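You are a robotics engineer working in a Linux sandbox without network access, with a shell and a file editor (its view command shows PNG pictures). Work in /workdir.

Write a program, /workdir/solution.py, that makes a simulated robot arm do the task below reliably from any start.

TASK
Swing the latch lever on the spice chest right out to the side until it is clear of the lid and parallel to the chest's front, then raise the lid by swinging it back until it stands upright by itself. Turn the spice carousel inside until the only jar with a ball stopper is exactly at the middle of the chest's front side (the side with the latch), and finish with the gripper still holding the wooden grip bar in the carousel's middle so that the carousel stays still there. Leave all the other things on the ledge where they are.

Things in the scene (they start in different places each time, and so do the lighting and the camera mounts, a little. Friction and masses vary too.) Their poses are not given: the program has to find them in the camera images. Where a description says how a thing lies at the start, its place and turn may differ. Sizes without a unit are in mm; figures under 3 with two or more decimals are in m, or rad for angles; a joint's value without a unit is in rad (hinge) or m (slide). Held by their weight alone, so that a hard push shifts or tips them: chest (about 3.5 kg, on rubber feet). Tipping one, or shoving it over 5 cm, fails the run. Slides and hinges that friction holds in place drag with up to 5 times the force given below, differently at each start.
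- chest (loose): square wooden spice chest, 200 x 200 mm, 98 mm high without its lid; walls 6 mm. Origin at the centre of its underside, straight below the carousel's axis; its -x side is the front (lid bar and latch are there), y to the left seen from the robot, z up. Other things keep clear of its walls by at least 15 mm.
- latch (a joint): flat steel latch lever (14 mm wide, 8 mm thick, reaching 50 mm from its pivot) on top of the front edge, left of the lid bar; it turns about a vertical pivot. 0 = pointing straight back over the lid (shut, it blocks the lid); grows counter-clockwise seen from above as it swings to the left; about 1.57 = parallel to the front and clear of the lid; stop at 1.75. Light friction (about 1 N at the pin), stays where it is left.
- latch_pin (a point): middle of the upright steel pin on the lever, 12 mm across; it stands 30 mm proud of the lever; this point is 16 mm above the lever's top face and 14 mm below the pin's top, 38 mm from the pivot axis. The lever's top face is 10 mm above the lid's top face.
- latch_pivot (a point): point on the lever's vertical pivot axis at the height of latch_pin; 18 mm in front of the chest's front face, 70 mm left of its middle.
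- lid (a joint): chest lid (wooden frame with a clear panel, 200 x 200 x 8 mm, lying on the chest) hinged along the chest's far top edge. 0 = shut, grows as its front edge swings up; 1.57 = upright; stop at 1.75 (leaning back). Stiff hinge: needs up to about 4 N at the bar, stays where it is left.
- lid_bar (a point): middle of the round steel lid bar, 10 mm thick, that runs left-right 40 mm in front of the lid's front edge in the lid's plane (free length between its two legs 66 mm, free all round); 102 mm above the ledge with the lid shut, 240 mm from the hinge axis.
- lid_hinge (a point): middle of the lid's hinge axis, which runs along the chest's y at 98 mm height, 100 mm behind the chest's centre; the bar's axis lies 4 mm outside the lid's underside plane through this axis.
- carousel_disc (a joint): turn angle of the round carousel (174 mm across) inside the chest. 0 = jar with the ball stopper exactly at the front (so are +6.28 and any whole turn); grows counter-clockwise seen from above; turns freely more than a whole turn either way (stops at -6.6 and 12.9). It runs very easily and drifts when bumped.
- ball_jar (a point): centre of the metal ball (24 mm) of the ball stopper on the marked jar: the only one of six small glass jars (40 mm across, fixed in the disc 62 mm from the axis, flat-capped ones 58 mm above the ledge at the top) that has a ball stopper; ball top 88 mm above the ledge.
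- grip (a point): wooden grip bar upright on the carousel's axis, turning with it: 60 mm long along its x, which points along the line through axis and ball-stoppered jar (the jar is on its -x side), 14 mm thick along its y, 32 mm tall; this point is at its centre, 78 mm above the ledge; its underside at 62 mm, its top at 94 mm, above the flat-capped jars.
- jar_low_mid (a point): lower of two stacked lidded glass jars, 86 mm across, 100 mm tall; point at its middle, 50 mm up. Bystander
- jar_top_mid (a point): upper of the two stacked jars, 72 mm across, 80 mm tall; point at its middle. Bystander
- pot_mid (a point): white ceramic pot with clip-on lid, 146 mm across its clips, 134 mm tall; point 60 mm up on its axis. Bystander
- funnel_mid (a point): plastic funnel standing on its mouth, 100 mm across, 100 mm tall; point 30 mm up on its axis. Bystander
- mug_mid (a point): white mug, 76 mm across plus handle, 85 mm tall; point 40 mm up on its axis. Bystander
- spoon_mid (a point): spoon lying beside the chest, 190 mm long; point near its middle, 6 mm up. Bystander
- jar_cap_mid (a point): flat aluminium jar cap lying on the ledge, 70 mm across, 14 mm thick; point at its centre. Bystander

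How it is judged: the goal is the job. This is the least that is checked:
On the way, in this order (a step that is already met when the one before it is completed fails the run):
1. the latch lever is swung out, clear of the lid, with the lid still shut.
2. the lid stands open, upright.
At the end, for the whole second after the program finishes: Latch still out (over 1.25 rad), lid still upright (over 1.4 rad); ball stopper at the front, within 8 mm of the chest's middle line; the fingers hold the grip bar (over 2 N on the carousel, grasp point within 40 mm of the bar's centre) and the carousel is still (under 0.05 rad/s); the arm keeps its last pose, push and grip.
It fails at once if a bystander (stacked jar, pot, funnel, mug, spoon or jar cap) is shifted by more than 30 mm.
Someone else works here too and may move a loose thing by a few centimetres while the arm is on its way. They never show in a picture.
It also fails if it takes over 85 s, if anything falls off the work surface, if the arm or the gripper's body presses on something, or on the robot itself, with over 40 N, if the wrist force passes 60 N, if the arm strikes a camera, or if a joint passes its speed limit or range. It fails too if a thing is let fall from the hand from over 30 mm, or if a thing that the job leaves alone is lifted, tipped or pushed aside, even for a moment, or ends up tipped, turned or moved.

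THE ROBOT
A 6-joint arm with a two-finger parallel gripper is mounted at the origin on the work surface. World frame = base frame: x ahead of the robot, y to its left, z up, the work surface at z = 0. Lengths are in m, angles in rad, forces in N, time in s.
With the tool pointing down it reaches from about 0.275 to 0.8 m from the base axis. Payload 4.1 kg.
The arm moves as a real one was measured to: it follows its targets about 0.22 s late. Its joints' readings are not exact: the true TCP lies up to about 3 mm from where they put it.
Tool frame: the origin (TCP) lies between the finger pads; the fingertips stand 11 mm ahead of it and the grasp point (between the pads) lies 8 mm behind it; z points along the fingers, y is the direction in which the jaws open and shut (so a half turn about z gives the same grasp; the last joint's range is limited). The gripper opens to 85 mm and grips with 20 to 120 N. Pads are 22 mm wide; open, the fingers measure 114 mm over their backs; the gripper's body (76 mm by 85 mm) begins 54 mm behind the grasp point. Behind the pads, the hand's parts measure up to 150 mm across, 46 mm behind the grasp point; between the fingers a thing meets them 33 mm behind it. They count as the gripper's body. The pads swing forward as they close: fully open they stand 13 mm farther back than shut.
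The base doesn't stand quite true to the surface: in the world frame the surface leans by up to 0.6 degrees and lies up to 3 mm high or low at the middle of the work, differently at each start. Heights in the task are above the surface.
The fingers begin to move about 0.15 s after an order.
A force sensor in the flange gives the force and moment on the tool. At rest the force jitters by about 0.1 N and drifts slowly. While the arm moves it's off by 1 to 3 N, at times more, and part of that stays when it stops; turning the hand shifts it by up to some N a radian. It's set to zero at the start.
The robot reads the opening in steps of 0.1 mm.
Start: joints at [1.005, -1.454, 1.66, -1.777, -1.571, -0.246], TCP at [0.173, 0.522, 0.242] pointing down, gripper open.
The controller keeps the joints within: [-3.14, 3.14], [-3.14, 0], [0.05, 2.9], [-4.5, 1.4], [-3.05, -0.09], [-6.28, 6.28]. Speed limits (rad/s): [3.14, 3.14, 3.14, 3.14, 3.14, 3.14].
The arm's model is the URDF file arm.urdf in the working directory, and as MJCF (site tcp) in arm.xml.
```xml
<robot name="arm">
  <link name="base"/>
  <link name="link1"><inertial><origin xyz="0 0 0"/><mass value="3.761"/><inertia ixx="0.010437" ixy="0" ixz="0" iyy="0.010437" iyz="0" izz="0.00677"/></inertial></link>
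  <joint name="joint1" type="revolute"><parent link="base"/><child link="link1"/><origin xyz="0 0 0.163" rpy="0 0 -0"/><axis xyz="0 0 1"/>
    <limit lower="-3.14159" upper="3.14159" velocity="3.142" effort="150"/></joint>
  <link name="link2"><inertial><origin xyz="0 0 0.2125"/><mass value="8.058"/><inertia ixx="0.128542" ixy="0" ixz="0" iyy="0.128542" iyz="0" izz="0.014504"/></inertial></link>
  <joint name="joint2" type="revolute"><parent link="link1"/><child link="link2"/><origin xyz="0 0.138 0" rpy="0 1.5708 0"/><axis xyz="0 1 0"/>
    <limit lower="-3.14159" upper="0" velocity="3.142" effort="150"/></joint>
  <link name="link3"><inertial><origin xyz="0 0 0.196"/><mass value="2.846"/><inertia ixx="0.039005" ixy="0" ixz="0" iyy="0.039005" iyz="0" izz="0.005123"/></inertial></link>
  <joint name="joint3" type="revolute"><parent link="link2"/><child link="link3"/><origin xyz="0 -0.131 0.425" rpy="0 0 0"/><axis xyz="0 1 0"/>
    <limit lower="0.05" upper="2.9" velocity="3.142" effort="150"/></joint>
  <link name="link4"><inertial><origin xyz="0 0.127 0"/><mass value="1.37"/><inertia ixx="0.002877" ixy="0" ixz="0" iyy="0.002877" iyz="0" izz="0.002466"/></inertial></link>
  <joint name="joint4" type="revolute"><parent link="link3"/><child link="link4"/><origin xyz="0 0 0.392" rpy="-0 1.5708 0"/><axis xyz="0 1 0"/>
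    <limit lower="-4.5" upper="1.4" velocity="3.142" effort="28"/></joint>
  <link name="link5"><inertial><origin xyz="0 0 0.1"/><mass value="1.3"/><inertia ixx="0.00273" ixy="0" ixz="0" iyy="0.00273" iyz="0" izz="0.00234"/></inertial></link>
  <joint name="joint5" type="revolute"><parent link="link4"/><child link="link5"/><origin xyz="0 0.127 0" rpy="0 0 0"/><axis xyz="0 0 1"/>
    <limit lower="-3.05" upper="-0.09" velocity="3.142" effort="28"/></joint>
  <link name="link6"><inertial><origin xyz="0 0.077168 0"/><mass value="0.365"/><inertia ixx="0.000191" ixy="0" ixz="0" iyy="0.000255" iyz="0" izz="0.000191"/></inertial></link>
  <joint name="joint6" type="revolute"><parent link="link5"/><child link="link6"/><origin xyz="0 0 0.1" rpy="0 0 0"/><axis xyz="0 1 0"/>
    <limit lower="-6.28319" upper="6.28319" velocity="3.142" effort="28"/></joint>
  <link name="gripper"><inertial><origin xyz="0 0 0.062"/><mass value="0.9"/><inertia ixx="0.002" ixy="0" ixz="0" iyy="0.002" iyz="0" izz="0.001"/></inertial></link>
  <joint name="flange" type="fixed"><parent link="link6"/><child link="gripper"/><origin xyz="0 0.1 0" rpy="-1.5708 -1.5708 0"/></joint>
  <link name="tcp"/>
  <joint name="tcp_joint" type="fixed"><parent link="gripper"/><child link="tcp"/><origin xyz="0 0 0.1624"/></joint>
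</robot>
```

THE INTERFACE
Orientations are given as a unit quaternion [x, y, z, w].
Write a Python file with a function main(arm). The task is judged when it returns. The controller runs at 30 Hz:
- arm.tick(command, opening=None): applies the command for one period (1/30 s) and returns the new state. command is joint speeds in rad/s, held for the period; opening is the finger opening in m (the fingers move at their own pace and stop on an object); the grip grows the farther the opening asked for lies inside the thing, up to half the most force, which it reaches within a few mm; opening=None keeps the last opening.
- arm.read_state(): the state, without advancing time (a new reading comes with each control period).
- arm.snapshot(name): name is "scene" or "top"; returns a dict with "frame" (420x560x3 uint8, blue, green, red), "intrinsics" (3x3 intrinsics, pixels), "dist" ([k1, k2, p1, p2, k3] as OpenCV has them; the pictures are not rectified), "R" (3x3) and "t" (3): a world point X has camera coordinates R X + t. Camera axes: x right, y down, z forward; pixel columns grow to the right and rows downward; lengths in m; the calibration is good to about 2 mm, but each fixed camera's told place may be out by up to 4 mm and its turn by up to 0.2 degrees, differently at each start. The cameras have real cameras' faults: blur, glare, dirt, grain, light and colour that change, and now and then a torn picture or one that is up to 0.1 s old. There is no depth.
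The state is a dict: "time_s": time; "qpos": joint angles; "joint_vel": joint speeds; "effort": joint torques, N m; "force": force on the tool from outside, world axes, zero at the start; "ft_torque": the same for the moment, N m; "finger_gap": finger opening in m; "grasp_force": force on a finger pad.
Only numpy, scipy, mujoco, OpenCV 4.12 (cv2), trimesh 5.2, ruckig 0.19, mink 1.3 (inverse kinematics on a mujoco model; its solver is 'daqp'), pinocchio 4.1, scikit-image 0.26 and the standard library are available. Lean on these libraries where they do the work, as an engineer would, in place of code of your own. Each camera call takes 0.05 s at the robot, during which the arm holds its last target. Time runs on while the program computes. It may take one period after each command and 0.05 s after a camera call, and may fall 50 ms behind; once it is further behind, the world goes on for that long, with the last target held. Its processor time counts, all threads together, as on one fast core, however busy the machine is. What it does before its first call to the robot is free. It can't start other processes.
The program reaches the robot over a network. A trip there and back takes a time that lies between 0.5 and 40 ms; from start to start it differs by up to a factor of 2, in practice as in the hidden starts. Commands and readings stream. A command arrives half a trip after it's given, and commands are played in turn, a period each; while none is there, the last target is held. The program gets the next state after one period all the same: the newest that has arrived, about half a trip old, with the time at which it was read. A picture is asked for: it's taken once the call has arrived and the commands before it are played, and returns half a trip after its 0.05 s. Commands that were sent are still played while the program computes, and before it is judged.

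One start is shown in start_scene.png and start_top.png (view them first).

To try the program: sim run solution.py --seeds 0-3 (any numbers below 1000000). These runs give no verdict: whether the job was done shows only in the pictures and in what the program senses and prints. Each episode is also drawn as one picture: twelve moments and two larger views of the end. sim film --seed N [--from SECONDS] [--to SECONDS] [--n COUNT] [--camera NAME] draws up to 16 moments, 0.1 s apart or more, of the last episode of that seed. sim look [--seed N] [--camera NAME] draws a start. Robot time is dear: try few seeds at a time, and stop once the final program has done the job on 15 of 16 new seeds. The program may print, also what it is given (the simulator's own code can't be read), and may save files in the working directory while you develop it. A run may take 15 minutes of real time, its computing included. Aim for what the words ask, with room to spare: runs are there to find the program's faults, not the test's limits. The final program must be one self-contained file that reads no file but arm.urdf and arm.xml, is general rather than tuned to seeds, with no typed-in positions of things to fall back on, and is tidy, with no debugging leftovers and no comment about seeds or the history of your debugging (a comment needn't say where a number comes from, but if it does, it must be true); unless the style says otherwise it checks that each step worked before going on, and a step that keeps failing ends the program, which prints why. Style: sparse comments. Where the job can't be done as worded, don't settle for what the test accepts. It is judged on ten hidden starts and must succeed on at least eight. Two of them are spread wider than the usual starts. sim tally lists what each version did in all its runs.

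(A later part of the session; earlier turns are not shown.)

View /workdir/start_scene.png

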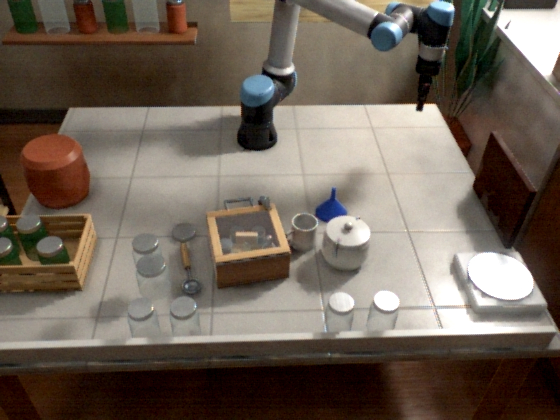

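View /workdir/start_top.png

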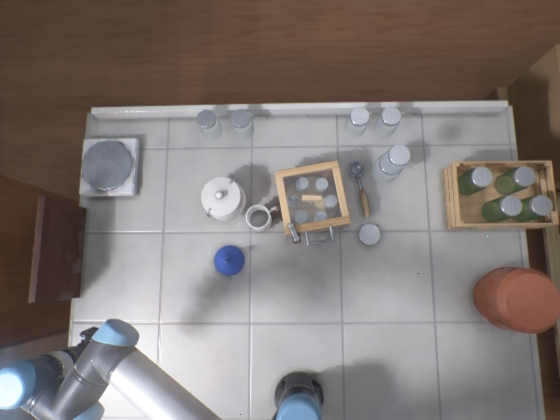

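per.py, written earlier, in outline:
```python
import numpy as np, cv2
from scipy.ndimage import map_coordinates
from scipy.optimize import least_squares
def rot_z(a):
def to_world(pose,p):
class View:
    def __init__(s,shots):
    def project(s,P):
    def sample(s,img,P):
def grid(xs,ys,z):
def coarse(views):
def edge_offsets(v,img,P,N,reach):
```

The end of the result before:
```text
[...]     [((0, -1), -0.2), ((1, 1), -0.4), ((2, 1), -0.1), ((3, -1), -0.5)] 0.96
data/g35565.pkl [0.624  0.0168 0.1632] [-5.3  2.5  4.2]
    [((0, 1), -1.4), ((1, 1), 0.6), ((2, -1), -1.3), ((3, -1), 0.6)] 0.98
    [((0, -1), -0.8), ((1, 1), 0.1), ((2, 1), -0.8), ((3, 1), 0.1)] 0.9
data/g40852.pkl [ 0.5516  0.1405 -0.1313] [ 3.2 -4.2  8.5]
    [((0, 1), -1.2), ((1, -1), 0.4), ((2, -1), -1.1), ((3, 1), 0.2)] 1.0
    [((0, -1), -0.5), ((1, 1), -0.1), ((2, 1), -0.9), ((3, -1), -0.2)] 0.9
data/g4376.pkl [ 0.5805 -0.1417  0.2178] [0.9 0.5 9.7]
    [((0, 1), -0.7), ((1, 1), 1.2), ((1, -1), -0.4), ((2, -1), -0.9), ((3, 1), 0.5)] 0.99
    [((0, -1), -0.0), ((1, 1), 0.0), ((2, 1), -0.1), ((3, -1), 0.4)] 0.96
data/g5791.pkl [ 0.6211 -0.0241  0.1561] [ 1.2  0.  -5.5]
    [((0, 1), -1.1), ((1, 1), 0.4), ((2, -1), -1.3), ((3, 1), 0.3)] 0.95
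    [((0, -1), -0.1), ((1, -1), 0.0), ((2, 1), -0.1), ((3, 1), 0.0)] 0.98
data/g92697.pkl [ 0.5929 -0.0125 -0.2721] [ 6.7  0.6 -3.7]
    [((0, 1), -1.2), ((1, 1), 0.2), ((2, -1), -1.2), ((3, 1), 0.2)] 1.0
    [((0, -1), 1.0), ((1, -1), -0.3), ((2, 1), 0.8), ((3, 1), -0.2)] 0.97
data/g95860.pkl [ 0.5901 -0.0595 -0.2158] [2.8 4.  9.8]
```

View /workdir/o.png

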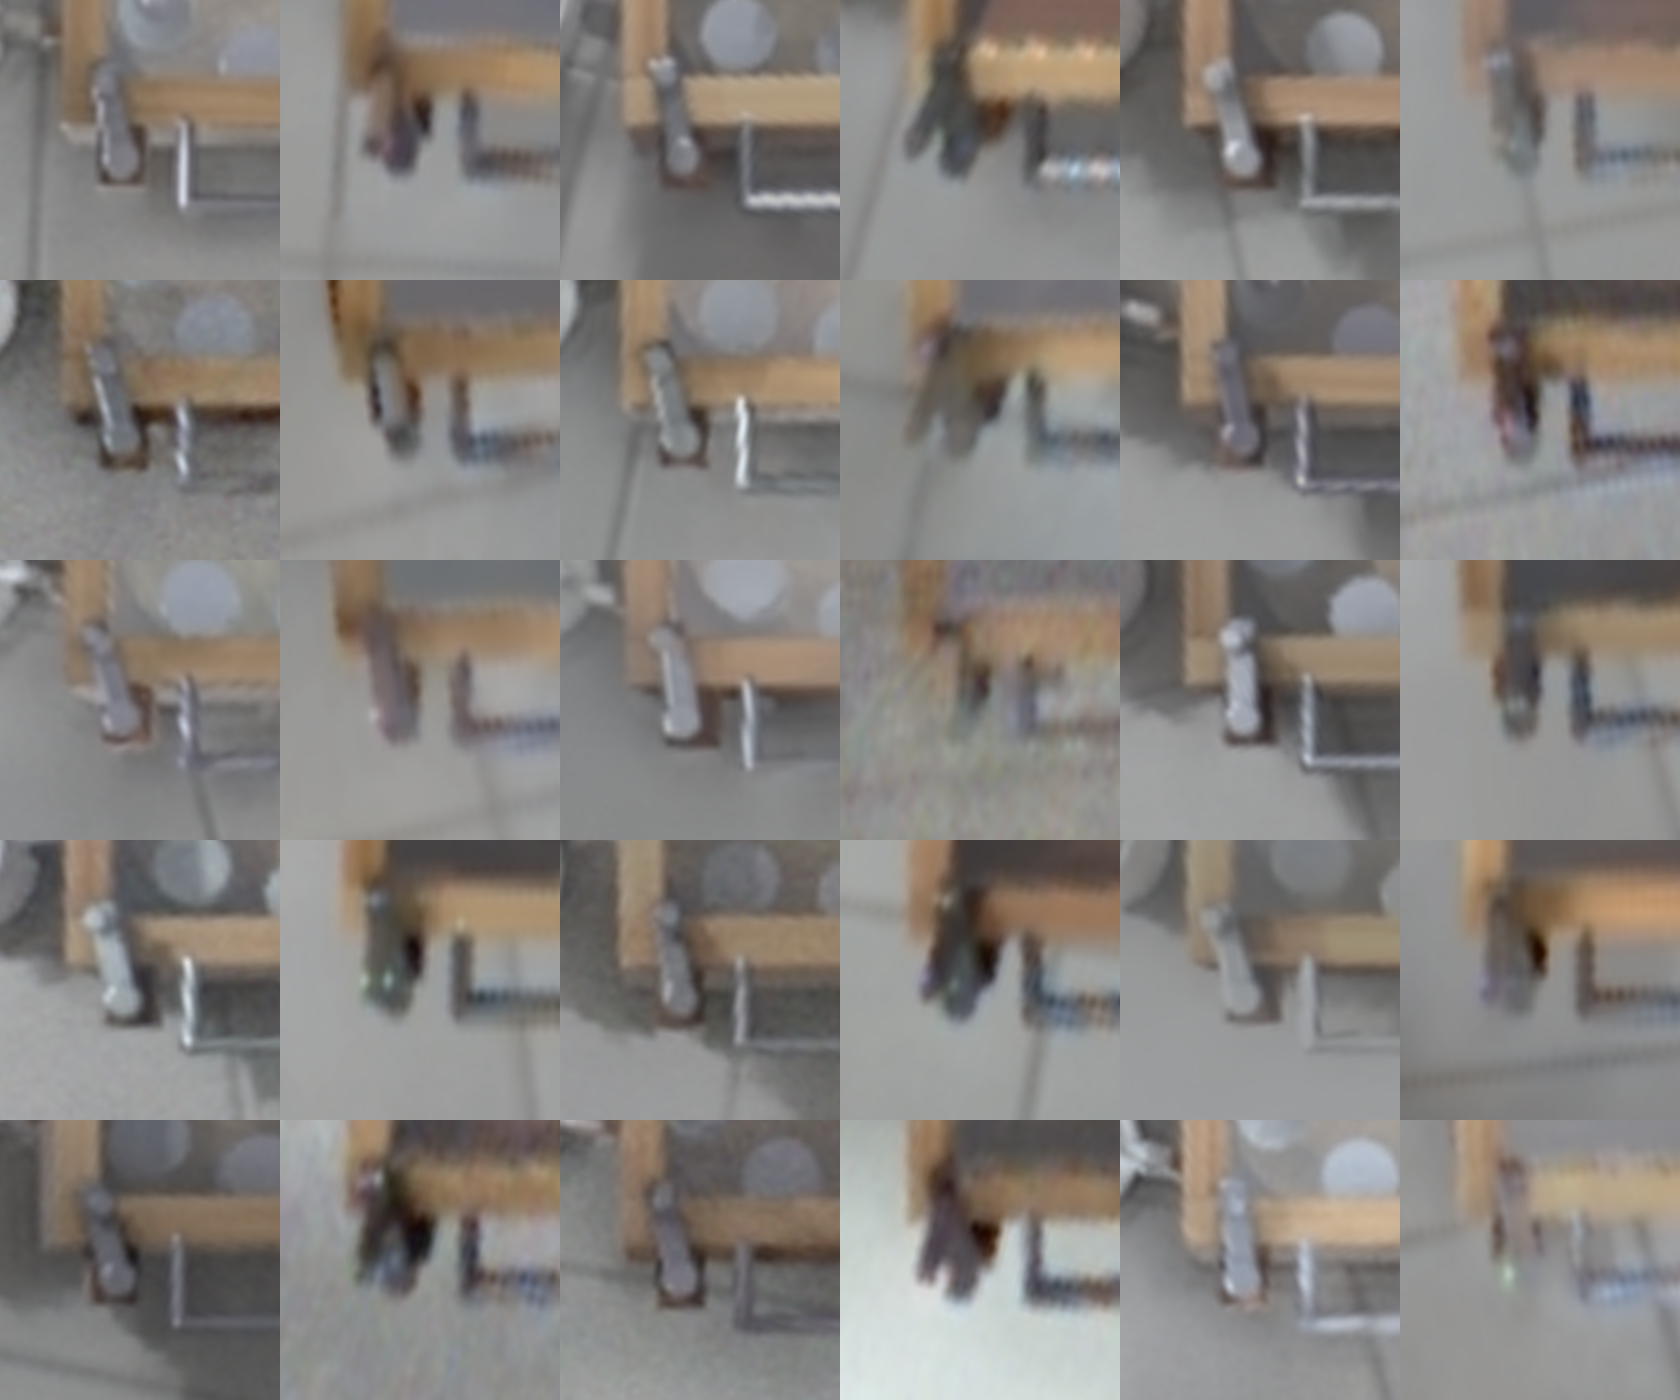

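```bash
cd /workdir; cat > mot.py <<'E'
import mink, mujoco
from ruckig import InputParameter, Ruckig, Trajectory, Synchronization
from scipy.spatial.transform import Rotation
DT=1/30
GRASP_BACK=.008
class Failure(Exception): pass
def hand_rotation(jaw,tilt):
    down=np.array([[0,1,0],[1,0,0],[0,0,-1.]])
    return Rotation.from_euler('ZY',[jaw,-tilt]).as_matrix()@down
def profile(start,goal,vmax,amax):
    n=len(start)
    inp,traj=InputParameter(n),Trajectory(n)
    inp.current_position,inp.target_position=list(start),list(goal)
    inp.max_velocity,inp.max_acceleration=list(vmax),list(amax)
    inp.max_jerk=[8*a for a in amax]
    inp.synchronization=Synchronization.Phase
    Ruckig(n).calculate(inp,traj)
    return [np.array(traj.at_time(min(t,traj.duration))[0]) for t in np.arange(DT,traj.duration+DT,DT)]
class Robot:
    def __init__(s,arm):
        model=mujoco.MjModel.from_xml_path('arm.xml')
        s.ik=mink.Configuration(model)
        s.task=mink.FrameTask('tcp','site',position_cost=1.,orientation_cost=.3)
        s.limits=[mink.ConfigurationLimit(model)]
        s.arm=arm; s.state=arm.read_state()
        s.q=np.array(s.state['qpos']); s.ik.update(s.q)
        T=s.ik.get_transform_frame_to_world('tcp','site').as_matrix()
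        s.pose=np.r_[T[:3,3]-GRASP_BACK*T[:3,2],np.arctan2(T[1,1],T[0,1]),0]
        s.opening=.085; s.bias=np.zeros(3)
    @property
    def force(s): return s.state['force']-s.bias
    def step(s,pose=None):
        q=s.q
        if pose is not None:
            s.pose=np.array(pose,float)
            R=hand_rotation(*pose[3:])
            s.task.set_target(mink.SE3.from_rotation_and_translation(mink.SO3.from_matrix(R),pose[:3]+GRASP_BACK*R[:,2]))
            s.ik.update(q)
            for _ in range(2):
                s.ik.integrate_inplace(mink.solve_ik(s.ik,[s.task],DT,'daqp',damping=1e-5,limits=s.limits),DT)
            q=s.ik.q
        v=(q-s.q)/DT
        v/=max(1,abs(v).max()/2.4)
        s.q=s.q+v*DT
        s.state=s.arm.tick(v,s.opening)
    def wait(s,t):
        for _ in range(round(t/DT)): s.step()
    def tare(s):
        f=[]
        for _ in range(4):
            s.step(); f.append(s.state['force'])
        s.bias=np.mean(f,0)
    def move(s,goal,speed=.45,limit=25):
        for p in profile(s.pose,goal,[speed]*3+[1.8,1],[1.]*3+[4,3]):
            s.step(p)
            if np.linalg.norm(s.force)>limit: return False
        return True
    def look(s,name,n=3):
        return View([s.arm.snapshot(name) for _ in range(n)])
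E
cat > exp.py <<'E'
def at(pose,p,jaw=0,tilt=0): return np.r_[to_world(pose,p),pose[2]+jaw,tilt]
def main_(arm):
    r=Robot(arm); home=r.pose.copy(); print(home)
    def look():
        vs=[r.look(n) for n in('top','scene')]
        p,sc=coarse(vs); ps=[refine(v,p) for v in vs]; print('look',r.state['time_s'],sc,ps); return ps
    ps=look(); c=ps[0]+(ps[1]-ps[0])*[.2,.35,.2]
    r.opening=.036
    r.move(at(c,[-.143,0,.25])); r.move(at(c,[-.143,0,.17])); r.wait(.3)
    ps2=look()
    if np.linalg.norm(ps2[1][:2]-ps[1][:2])>.005: c=c+ps2[1]-ps[1]; print('moved'); r.move(at(c,[-.143,0,.17])); r.wait(.3)
    r.tare(); arm.mark('down')
    print(r.move(at(c,[-.143,0,.108]),.05,8)); r.wait(.3); r.tare(); arm.mark('touch')
    n=rot_z(c[2])[:,0]
    while r.opening>.008:
        r.opening-=.015*DT; r.step()
        if abs(r.force@n)>3: break
    gap=r.state['finger_gap']; e=np.sign(r.force@n)*(gap-.01)/2; print('gap',gap,r.force,e)
    r.wait(.3)
    c[:2]+=n[:2]*(e-.003)
    r.opening=.03; r.move(at(c,[-.14,0,.108]),.05); r.wait(.3)
    r.move(at(c,[-.14,0,.19])); r.opening=.045
    def pin(a,z): return at(c,[-.118+.038*np.cos(a),.07+.038*np.sin(a),z],a-np.pi/2)
    r.move(pin(.12,.19)); r.wait(.3); r.tare(); arm.mark('pin')
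    print(r.move(pin(.12,.145),.05,8)); r.opening=.015; r.wait(.6); r.tare(); arm.mark('swing')
    for a in profile([.12],[1.61],[.7],[2]): r.step(pin(a[0],.145))
    r.wait(.3); r.opening=.035; r.wait(.4); arm.mark('up')
    r.move(pin(1.61,.25)); r.move(home); r.wait(.3); look()
    T=.35
    def bar(th,back=0):
        p=np.array([.1-.24*np.cos(th)+.004*np.sin(th),0,.098+.24*np.sin(th)+.004*np.cos(th)])
        return at(c,p+back*np.array([-np.sin(T),0,np.cos(T)]),0,T)
    r.opening=.028
    r.move(bar(0,.15)); r.move(bar(0,.045)); r.wait(.3); r.tare(); arm.mark('bar')
    print(r.move(bar(0,.002),.05,8)); r.wait(.2); r.opening=.008; r.wait(.7); arm.mark('lift')
    off=np.zeros(5)
    for th in profile([0],[1.59],[.3],[.6]):
        th=th[0]; R=rot_z(c[2]); tan=R@[np.sin(th),0,np.cos(th)]
        f=r.force-tan*(r.force@tan); m=np.linalg.norm(f)
        off[:3]+=f/max(m,1e-6)*max(m-2,0)*4e-4*DT
        r.step(bar(th,.002)+off)
        if np.linalg.norm(r.force)>35: print('abort');return
    print('off',off); r.wait(.3); arm.mark('release'); r.opening=.03; r.wait(.5)
    r.move(bar(1.59,.06)+off,.15); r.move(at(c,[-.1,0,.38])); r.move(home); r.wait(.3)
    r.look('top');r.look('scene')
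E
cat > wrap.py <<'E'

import pickle as _pk
class _Log:
    def __init__(s,a): s.a=a; s.log=[]; s.shots=[]; s.marks=[]; s.t=0
    def read_state(s): return s.a.read_state()
    def tick(s,v,o=None):
        st=s.a.tick(v,o); s.t=st['time_s']; s.log.append((st,np.array(v),o)); return st
    def snapshot(s,n):
        d=s.a.snapshot(n); s.shots.append((s.t,n,d)); return d
    def mark(s,m): s.marks.append((s.t,m))
def main(arm):
    np.set_printoptions(precision=4,suppress=True)
    L=_Log(arm)
    try: main_(L)
    finally:
        if 'END_SHOTS' in globals():
            for n in('top','scene'): L.snapshot(n)
        k='%d'%(L.shots[0][2]['t'][0]*1e6%100000); print('log',k)
        _pk.dump(dict(log=L.log,shots=L.shots,marks=L.marks),open('runs/%s.pkl'%k,'wb'))
E
mkdir -p runs; cat per.py mot.py exp.py wrap.py > dev.py; sim run dev.py --seeds 0-1
```

```text
seed 0: ran (34.83 s)
  peaks (forces smoothed over 0.04 s; joint_speed as a share of its limit): {'wrist_N': 14.12, 'joint_speed': 0.6}
  printed:
    [ 0.1729  0.5221  0.2503 -0.3198  0.    ]
    look 0.0 0.6836686 [array([ 0.5724,  0.132 , -0.0897]), array([ 0.5525,  0.1328, -0.0884])]
    look 2.9167 0.6835151 [array([ 0.5721,  0.1319, -0.0826]), array([ 0.5529,  0.1332, -0.1043])]
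    True
    gap 0.010605 [ 2.8379  0.1236 -1.49  ] 0.0003024999999999998
    True
    look 17.975 0.7091223 [array([ 0.5724,  0.132 , -0.0894]), array([ 0.5526,  0.133 , -0.0942])]
    True
    off [-0.0049 -0.0001  0.0069  0.      0.    ]
    log 17325
seed 1: ran (36.08 s, 0.12 s of it while the program computed)
  peaks (forces smoothed over 0.04 s; joint_speed as a share of its limit): {'wrist_N': 13.01, 'joint_speed': 0.65}
  printed:
    [ 0.1729  0.5221  0.2503 -0.3198  0.    ]
    look 0.0 0.68162215 [array([0.6065, 0.0669, 0.265 ]), array([0.6131, 0.0604, 0.2764])]
    look 3.2917 0.6216197 [array([0.6045, 0.0664, 0.2609]), array([0.613 , 0.0604, 0.2762])]
    True
    gap 0.011655 [ 3.5062  0.9986 -1.3658] 0.0008275000000000001
    True
    look 18.6083 0.7049807 [array([0.6065, 0.0669, 0.2642]), array([0.6129, 0.0604, 0.2752])]
    True
    off [-0.003  -0.0005  0.0052  0.      0.    ]
    log 38192
seed 0 drawn, picture: /workdir/pics/film_18_0.png
seed 1 drawn, picture: /workdir/pics/film_18_1.png
2 run
```

View /workdir/pics/film_18_1.png

```bash
cd /workdir; python3 -c "import matplotlib" ; cat > pl.py <<'E'
import pickle,sys,numpy as np,cv2
rows=[]
for k in sys.argv[1:]:
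    d=pickle.load(open(f'runs/{k}.pkl','rb')); L=d['log']
    t=np.array([l[0]['time_s'] for l in L]); F=np.array([l[0]['force'] for l in L])
    W=1900;H=400;im=np.full((H,W,3),255,np.uint8); X=(t/t[-1]*(W-1))
    for f in range(-20,21,5): cv2.line(im,(0,200-f*9),(W,200-f*9),(220,220,220))
    for s in range(0,int(t[-1]),2): cv2.putText(im,str(s),(int(s/t[-1]*W),395),0,.4,(0,0,0))
    def P(y,c): cv2.polylines(im,[np.c_[X,y].astype(np.int32)],False,c,1,cv2.LINE_AA)
    for i,c in enumerate([(0,0,255),(0,160,0),(255,0,0)]): P(200-F[:,i]*9,c)
    P(380-np.array([l[0]['finger_gap'] for l in L])*4500,(0,0,0)); P(380-np.array([l[2] or 0 for l in L])*4500,(160,160,160))
    P(380-np.array([l[0]['grasp_force'] for l in L])*4.5,(200,0,200))
    for s,m in d['marks']: cv2.putText(im,m,(int(s/t[-1]*W),12),0,.45,(0,0,0))
    cv2.putText(im,k,(0,30),0,.5,(0,0,0))
    rows.append(im)
cv2.imwrite('o2.png',np.vstack(rows))
E
python3 pl.py 17325 38192
cat > sh.py <<'E'
import pickle,sys
from per import *
rows=[]
for k in sys.argv[1:]:
    S=pickle.load(open(f'runs/{k}.pkl','rb'))['shots']
    G=[S[i:i+3] for i in range(0,len(S),3)]
    vs=[View([s[2] for s in g]) for g in G]
    p,_=coarse(vs[:2])
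    for j in(0,1):
        r=[]
        for v in vs[j::2]:
            u,w=v.project(to_world(p,[0,0,.12])).astype(int)
            r.append(cv2.resize(np.clip(v.bgr[w-75:w+65,u-70:u+70]*150,0,255).astype(np.uint8),None,fx=3.2,fy=3.2,interpolation=cv2.INTER_CUBIC))
        rows.append(np.hstack(r))
cv2.imwrite('o.png',np.vstack(rows))
E
python3 sh.py 17325 38192
```

View /workdir/o2.png

View /workdir/o.png

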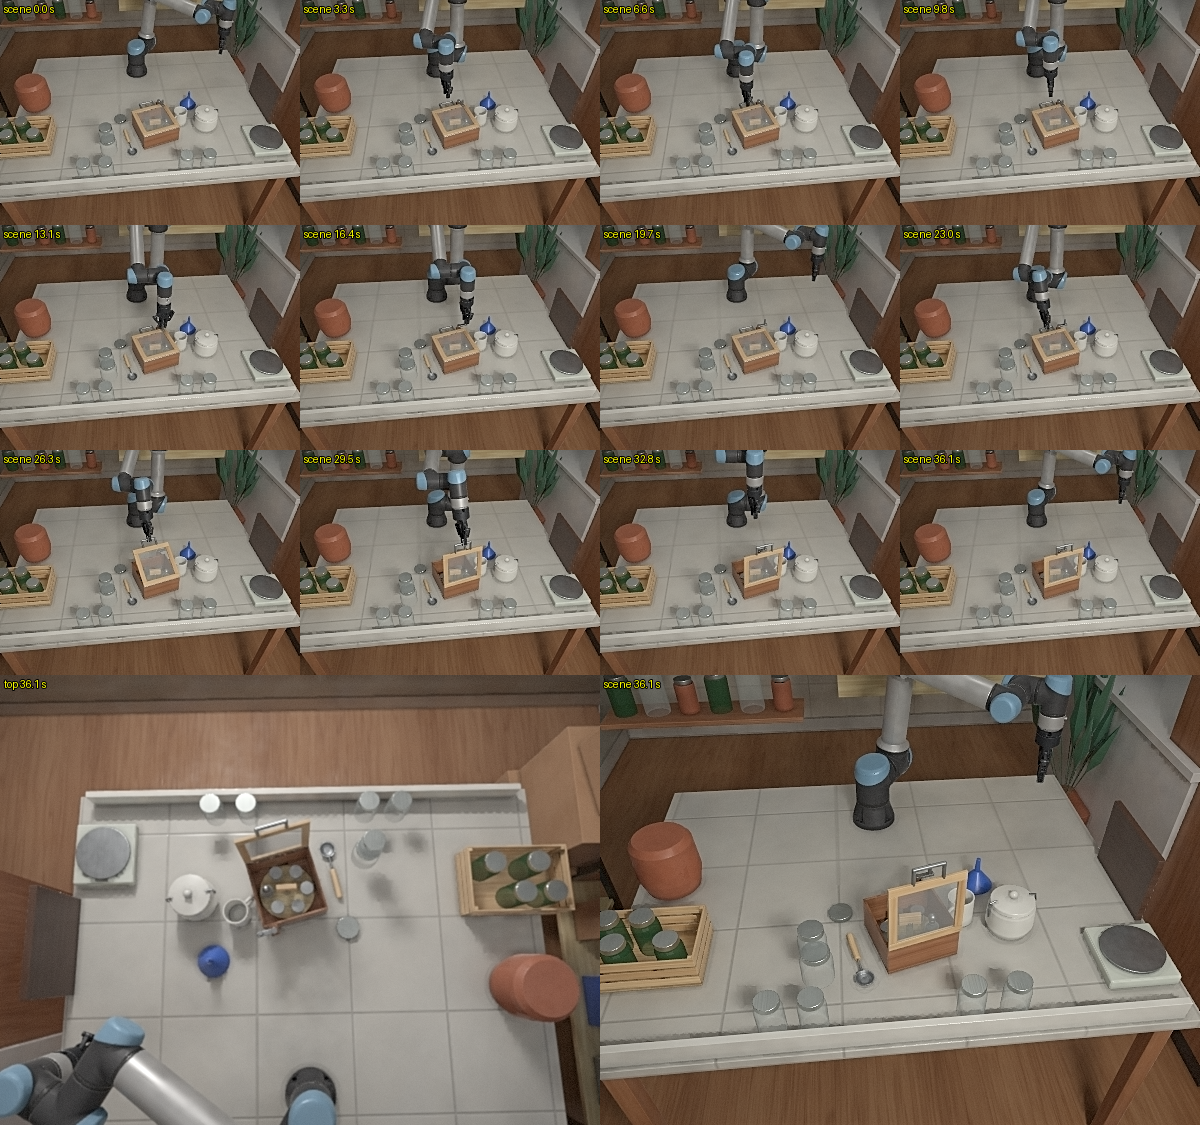

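```text
Traceback (most recent call last):
  File "<string>", line 1, in <module>
    import matplotlib
ModuleNotFoundError: No module named 'matplotlib'
```

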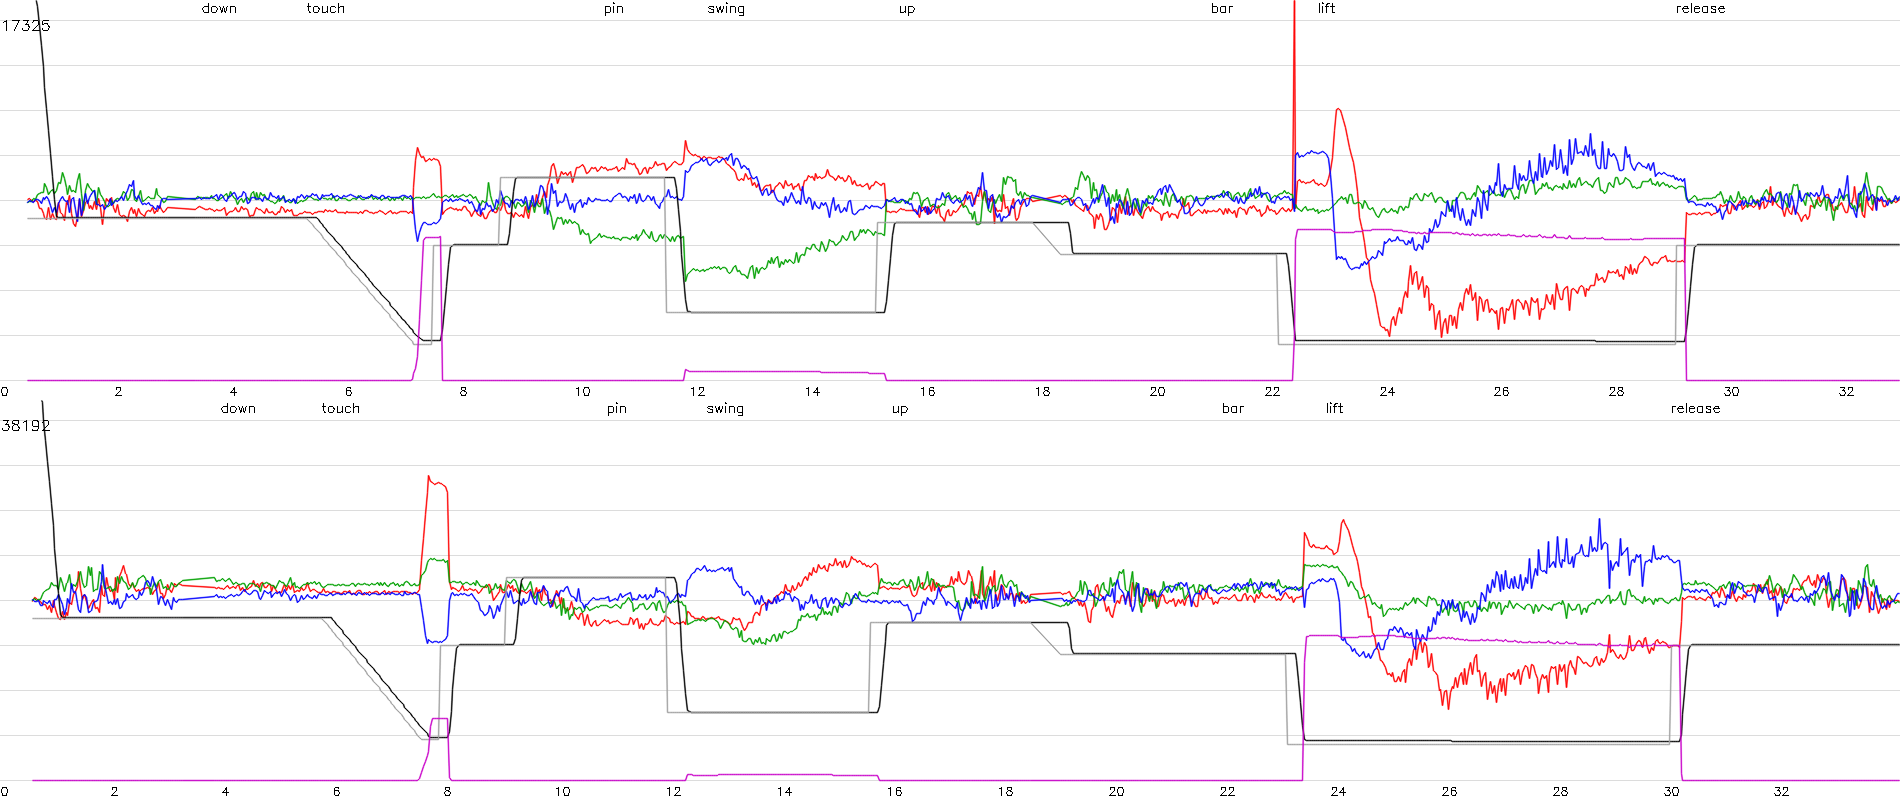

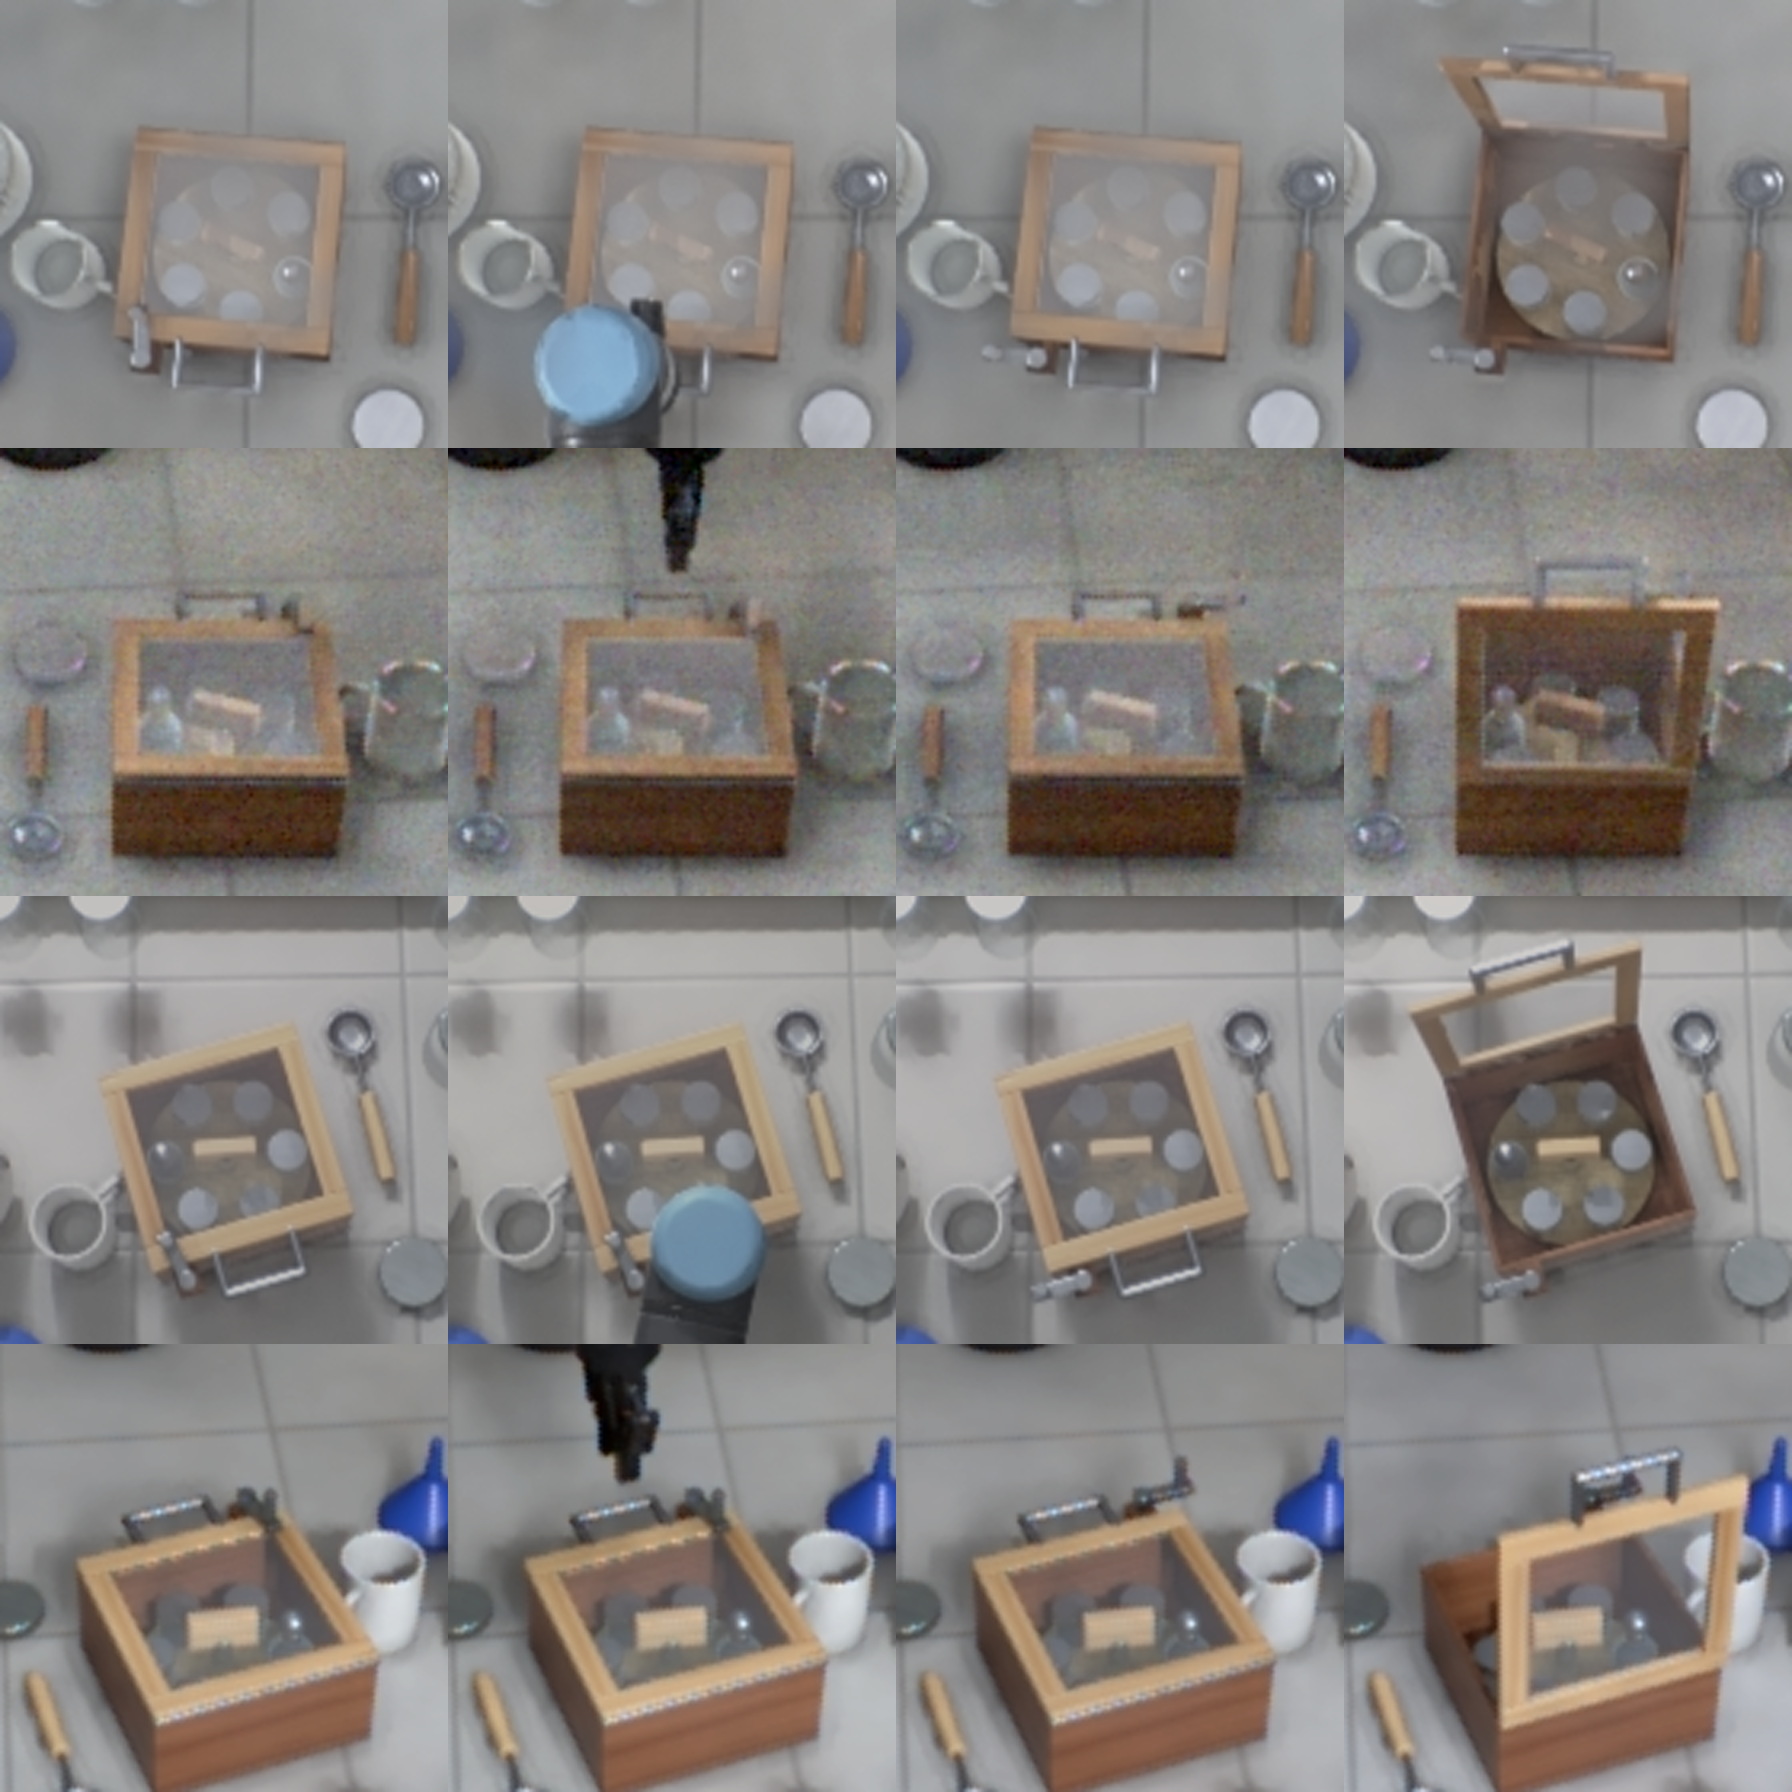

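```bash
cd /workdir; cat >> per.py <<'E'
def soft(d,w): return np.clip(d/w+.5,0,1).astype(np.float32)
def jar_centres(angle):
    a=angle+np.arange(6)*np.pi/3
    return -.062*np.c_[np.cos(a),np.sin(a)]
def find_carousel(v,pose):
    st=.002; n=43; m=30
    r=np.arange(-n-m,n+m+1)*st
    jars,bar=(v.sample(v.wood,to_world(pose,grid(r,r,z))) for z in(.058,.094))
    g=grid(r[m:-m],r[m:-m],0); best=(-9,)
    cut=slice(20,-20)
    for a in np.arange(0,np.pi,np.pi/72):
        d=np.linalg.norm(g[...,None,:2]-jar_centres(a),axis=-1).min(-1)
        tj=soft(.026-d,.004)*soft(.084-np.hypot(g[...,0],g[...,1]),.004); cap=soft(.02-d,.004)
        tj=np.clip(tj-cap,0,1); tj=tj/tj.sum()-cap/cap.sum()
        b=np.abs(g@rot_z(a)); d=np.maximum(b[...,0]-.03,b[...,1]-.007)
        ins=soft(-d,.004); out=soft(.006-d,.004)-ins; tb=ins/ins.sum()-out/out.sum()
        sc=cv2.matchTemplate(jars,tj,cv2.TM_CCORR)+cv2.matchTemplate(bar,tb,cv2.TM_CCORR)
        i,j=np.unravel_index(sc.argmax(),sc.shape)
        if sc[i,j]>best[0]: best=(sc[i,j],(i-m)*st,(j-m)*st,a)
    return np.r_[to_world(pose,[best[1],best[2],0])[:2],pose[2]],best[3],best[0]
def ball_feats(v,pose,a):
    r=np.arange(-.02,.0201,.001); F=[]
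    rad=np.hypot(*np.meshgrid(r,r))
    lap=cv2.GaussianBlur(v.grey,(0,0),.7)-cv2.GaussianBlur(v.grey,(0,0),1.4)
    for c in jar_centres(a):
        P=to_world(pose,grid(r+c[0],r+c[1],.058)); Q=to_world(pose,grid(r+c[0],r+c[1],.066))
        g=v.sample(v.grey,P); w=v.sample(v.wood,P); l=v.sample(lap,Q)
        F.append([np.sqrt((l[rad<.012]**2).mean())/g[rad<.016].mean(),w[rad<.016].mean(),g[rad<.016].mean()])
    return np.array(F)
def latch_scores(v,pose):
    A=np.arange(-.1,1.8,.02); S=[]
    for a in A:
        P=grid(np.arange(.016,.046,.002),np.array([-.0105,-.004,.004,.0105]),.116)@rot_z(a).T+[-.118,.07,0]
        c=v.sample(v.bgr,to_world(pose,P))
        e=[np.linalg.norm((c[:,i]-c[:,j]).mean(0)) for i,j in((0,1),(3,2))]
        S.append(np.sqrt(e[0]*e[1]))
    return A,np.array(S)
E
cat > t2.py <<'E'
from per import *
import pickle,glob,time
items=[]
for g in sorted(glob.glob('data/g*.pkl')):
    d=pickle.load(open(g,'rb')); vs=[View(d[n][:3]) for n in('top','scene')]
    items.append((g,vs[0],refine(vs[0],coarse(vs)[0])))
for k in('17325','38192'):
    S=pickle.load(open(f'runs/{k}.pkl','rb'))['shots']
    vs=[View([s[2] for s in S[i:i+3]]) for i in range(0,len(S),3)]
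    p=refine(vs[0],coarse(vs[:2])[0]); items+=[(k,vs[4],p),(k,vs[6],p)]
ims=[];np.set_printoptions(precision=3,suppress=True,linewidth=200)
for g,v,p in items:
    t=time.process_time();c,a,sc=find_carousel(v,p); F=ball_feats(v,c,a); A,S=latch_scores(v,p)
    print(g,((c-p)*1e3)[:2].round(),round(a,2),round(sc,2),round(time.process_time()-t,2),'tex',F[:,0],'wood',F[:,1],'latch',A[S.argmax()].round(2),S.max().round(2))
    r=np.arange(.15,-.15,-.0008); im=np.clip(v.sample(v.bgr,to_world(c,grid(r,r,.06)))*170,0,255).astype(np.uint8)
    for k,j in enumerate(jar_centres(a)): cv2.circle(im,(int((.15-j[1])/.0008),int((.15-j[0])/.0008)),29,(0,0,255) if k==F[:,0].argmax() else (0,255,0))
    ims.append(im)
cv2.imwrite('o.png',np.vstack([np.hstack(ims[i:i+5]) for i in range(0,20,5)]))
E
python3 t2.py
```

View /workdir/o.png

```text
data/g0.pkl [0. 0.] 2.09 0.15 0.27 tex [0.008 0.003 0.008 0.031 0.007 0.006] wood [-0.077 -0.069 -0.087 -0.063  0.001 -0.084] latch 0.24 0.27
data/g1.pkl [0. 0.] 1.35 0.16 0.28 tex [0.016 0.014 0.007 0.082 0.014 0.017] wood [-0.072 -0.037 -0.038 -0.029 -0.087 -0.005] latch 0.16 0.27
data/g12339.pkl [-2.  2.] 1.7 0.17 0.27 tex [0.098 0.007 0.014 0.006 0.013 0.009] wood [-0.005 -0.04  -0.043 -0.04  -0.014 -0.056] latch 0.24 0.33
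data/g2.pkl [0. 0.] 1.7 0.15 0.33 tex [0.008 0.01  0.008 0.034 0.007 0.008] wood [-0.085 -0.078 -0.089 -0.058 -0.064 -0.098] latch 0.26 0.27
data/g23515.pkl [0. 0.] 2.4 0.17 0.31 tex [0.054 0.006 0.003 0.004 0.006 0.01 ] wood [-0.039 -0.063 -0.067 -0.074 -0.025 -0.064] latch 0.32 0.27
data/g24520.pkl [0. 0.] 2.05 0.16 0.37 tex [0.017 0.005 0.007 0.057 0.014 0.012] wood [-0.064 -0.043 -0.053 -0.018  0.02  -0.061] latch 0.2 0.21
data/g26656.pkl [0. 0.] 0.39 0.15 0.62 tex [0.007 0.005 0.006 0.032 0.005 0.006] wood [-0.09  -0.097 -0.107 -0.069 -0.104 -0.118] latch 0.3 0.16
data/g3.pkl [-2.  0.] 1.22 0.08 0.31 tex [0.04  0.003 0.002 0.004 0.005 0.007] wood [-0.022 -0.038 -0.017 -0.042 -0.078 -0.025] latch 0.18 0.3
data/g30982.pkl [0. 0.] 1.92 0.15 0.29 tex [0.113 0.023 0.021 0.01  0.014 0.015] wood [-0.025 -0.08  -0.09  -0.074 -0.069 -0.103] latch 0.02 0.62
data/g31766.pkl [0. 0.] 0.26 0.18 0.29 tex [0.014 0.014 0.018 0.109 0.012 0.02 ] wood [-0.06  -0.067 -0.088 -0.061 -0.077 -0.082] latch 0.24 0.56
data/g35565.pkl [-0.  2.] 1.44 0.11 0.38 tex [0.019 0.012 0.01  0.035 0.011 0.012] wood [-0.028 -0.029 -0.02   0.014 -0.03  -0.002] latch -0.1 0.22
data/g40852.pkl [-2. -2.] 1.22 0.08 0.39 tex [0.01  0.006 0.008 0.016 0.004 0.006] wood [-0.008 -0.029 -0.048 -0.039 -0.042  0.017] latch 0.26 0.33
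data/g4376.pkl [-2. -0.] 1.27 0.15 0.32 tex [0.016 0.012 0.009 0.056 0.014 0.01 ] wood [-0.063 -0.071 -0.054 -0.022 -0.059 -0.019] latch 0.34 0.17
data/g5791.pkl [-2. -0.] 1.79 0.14 0.28 tex [0.076 0.011 0.007 0.011 0.009 0.008] wood [-0.031 -0.033 -0.037 -0.044 -0.013 -0.05 ] latch 0.3 0.16
data/g92697.pkl [-2.  1.] 1.92 0.16 0.32 tex [0.007 0.006 0.007 0.026 0.007 0.007] wood [-0.131 -0.096 -0.127 -0.074 -0.056 -0.156] latch 0.08 0.3
data/g95860.pkl [-2.  0.] 0.48 0.2 0.27 tex [0.006 0.007 0.007 0.059 0.004 0.005] wood [-0.102 -0.115 -0.11  -0.081 -0.104 -0.112] latch 0.36 0.27
17325 [-2.  0.] 1.22 0.08 0.32 tex [0.04  0.003 0.001 0.004 0.005 0.007] wood [-0.02  -0.036 -0.015 -0.04  -0.076 -0.024] latch 1.66 0.15
17325 [-4.  0.] 1.22 0.12 0.28 tex [0.069 0.002 0.003 0.009 0.008 0.008] wood [ 0.016 -0.021 -0.003 -0.033 -0.058 -0.067] latch 1.66 0.2
38192 [0. 0.] 1.35 0.17 0.33 tex [0.016 0.014 0.007 0.085 0.014 0.017] wood [-0.073 -0.039 -0.04  -0.031 -0.087 -0.005] latch 1.48 0.33
38192 [-2. -1.] 1.35 0.21 0.37 tex [0.017 0.018 0.01  0.118 0.013 0.02 ] wood [-0.081 -0.042 -0.047 -0.023 -0.093 -0.068] latch 1.6 0.28
```

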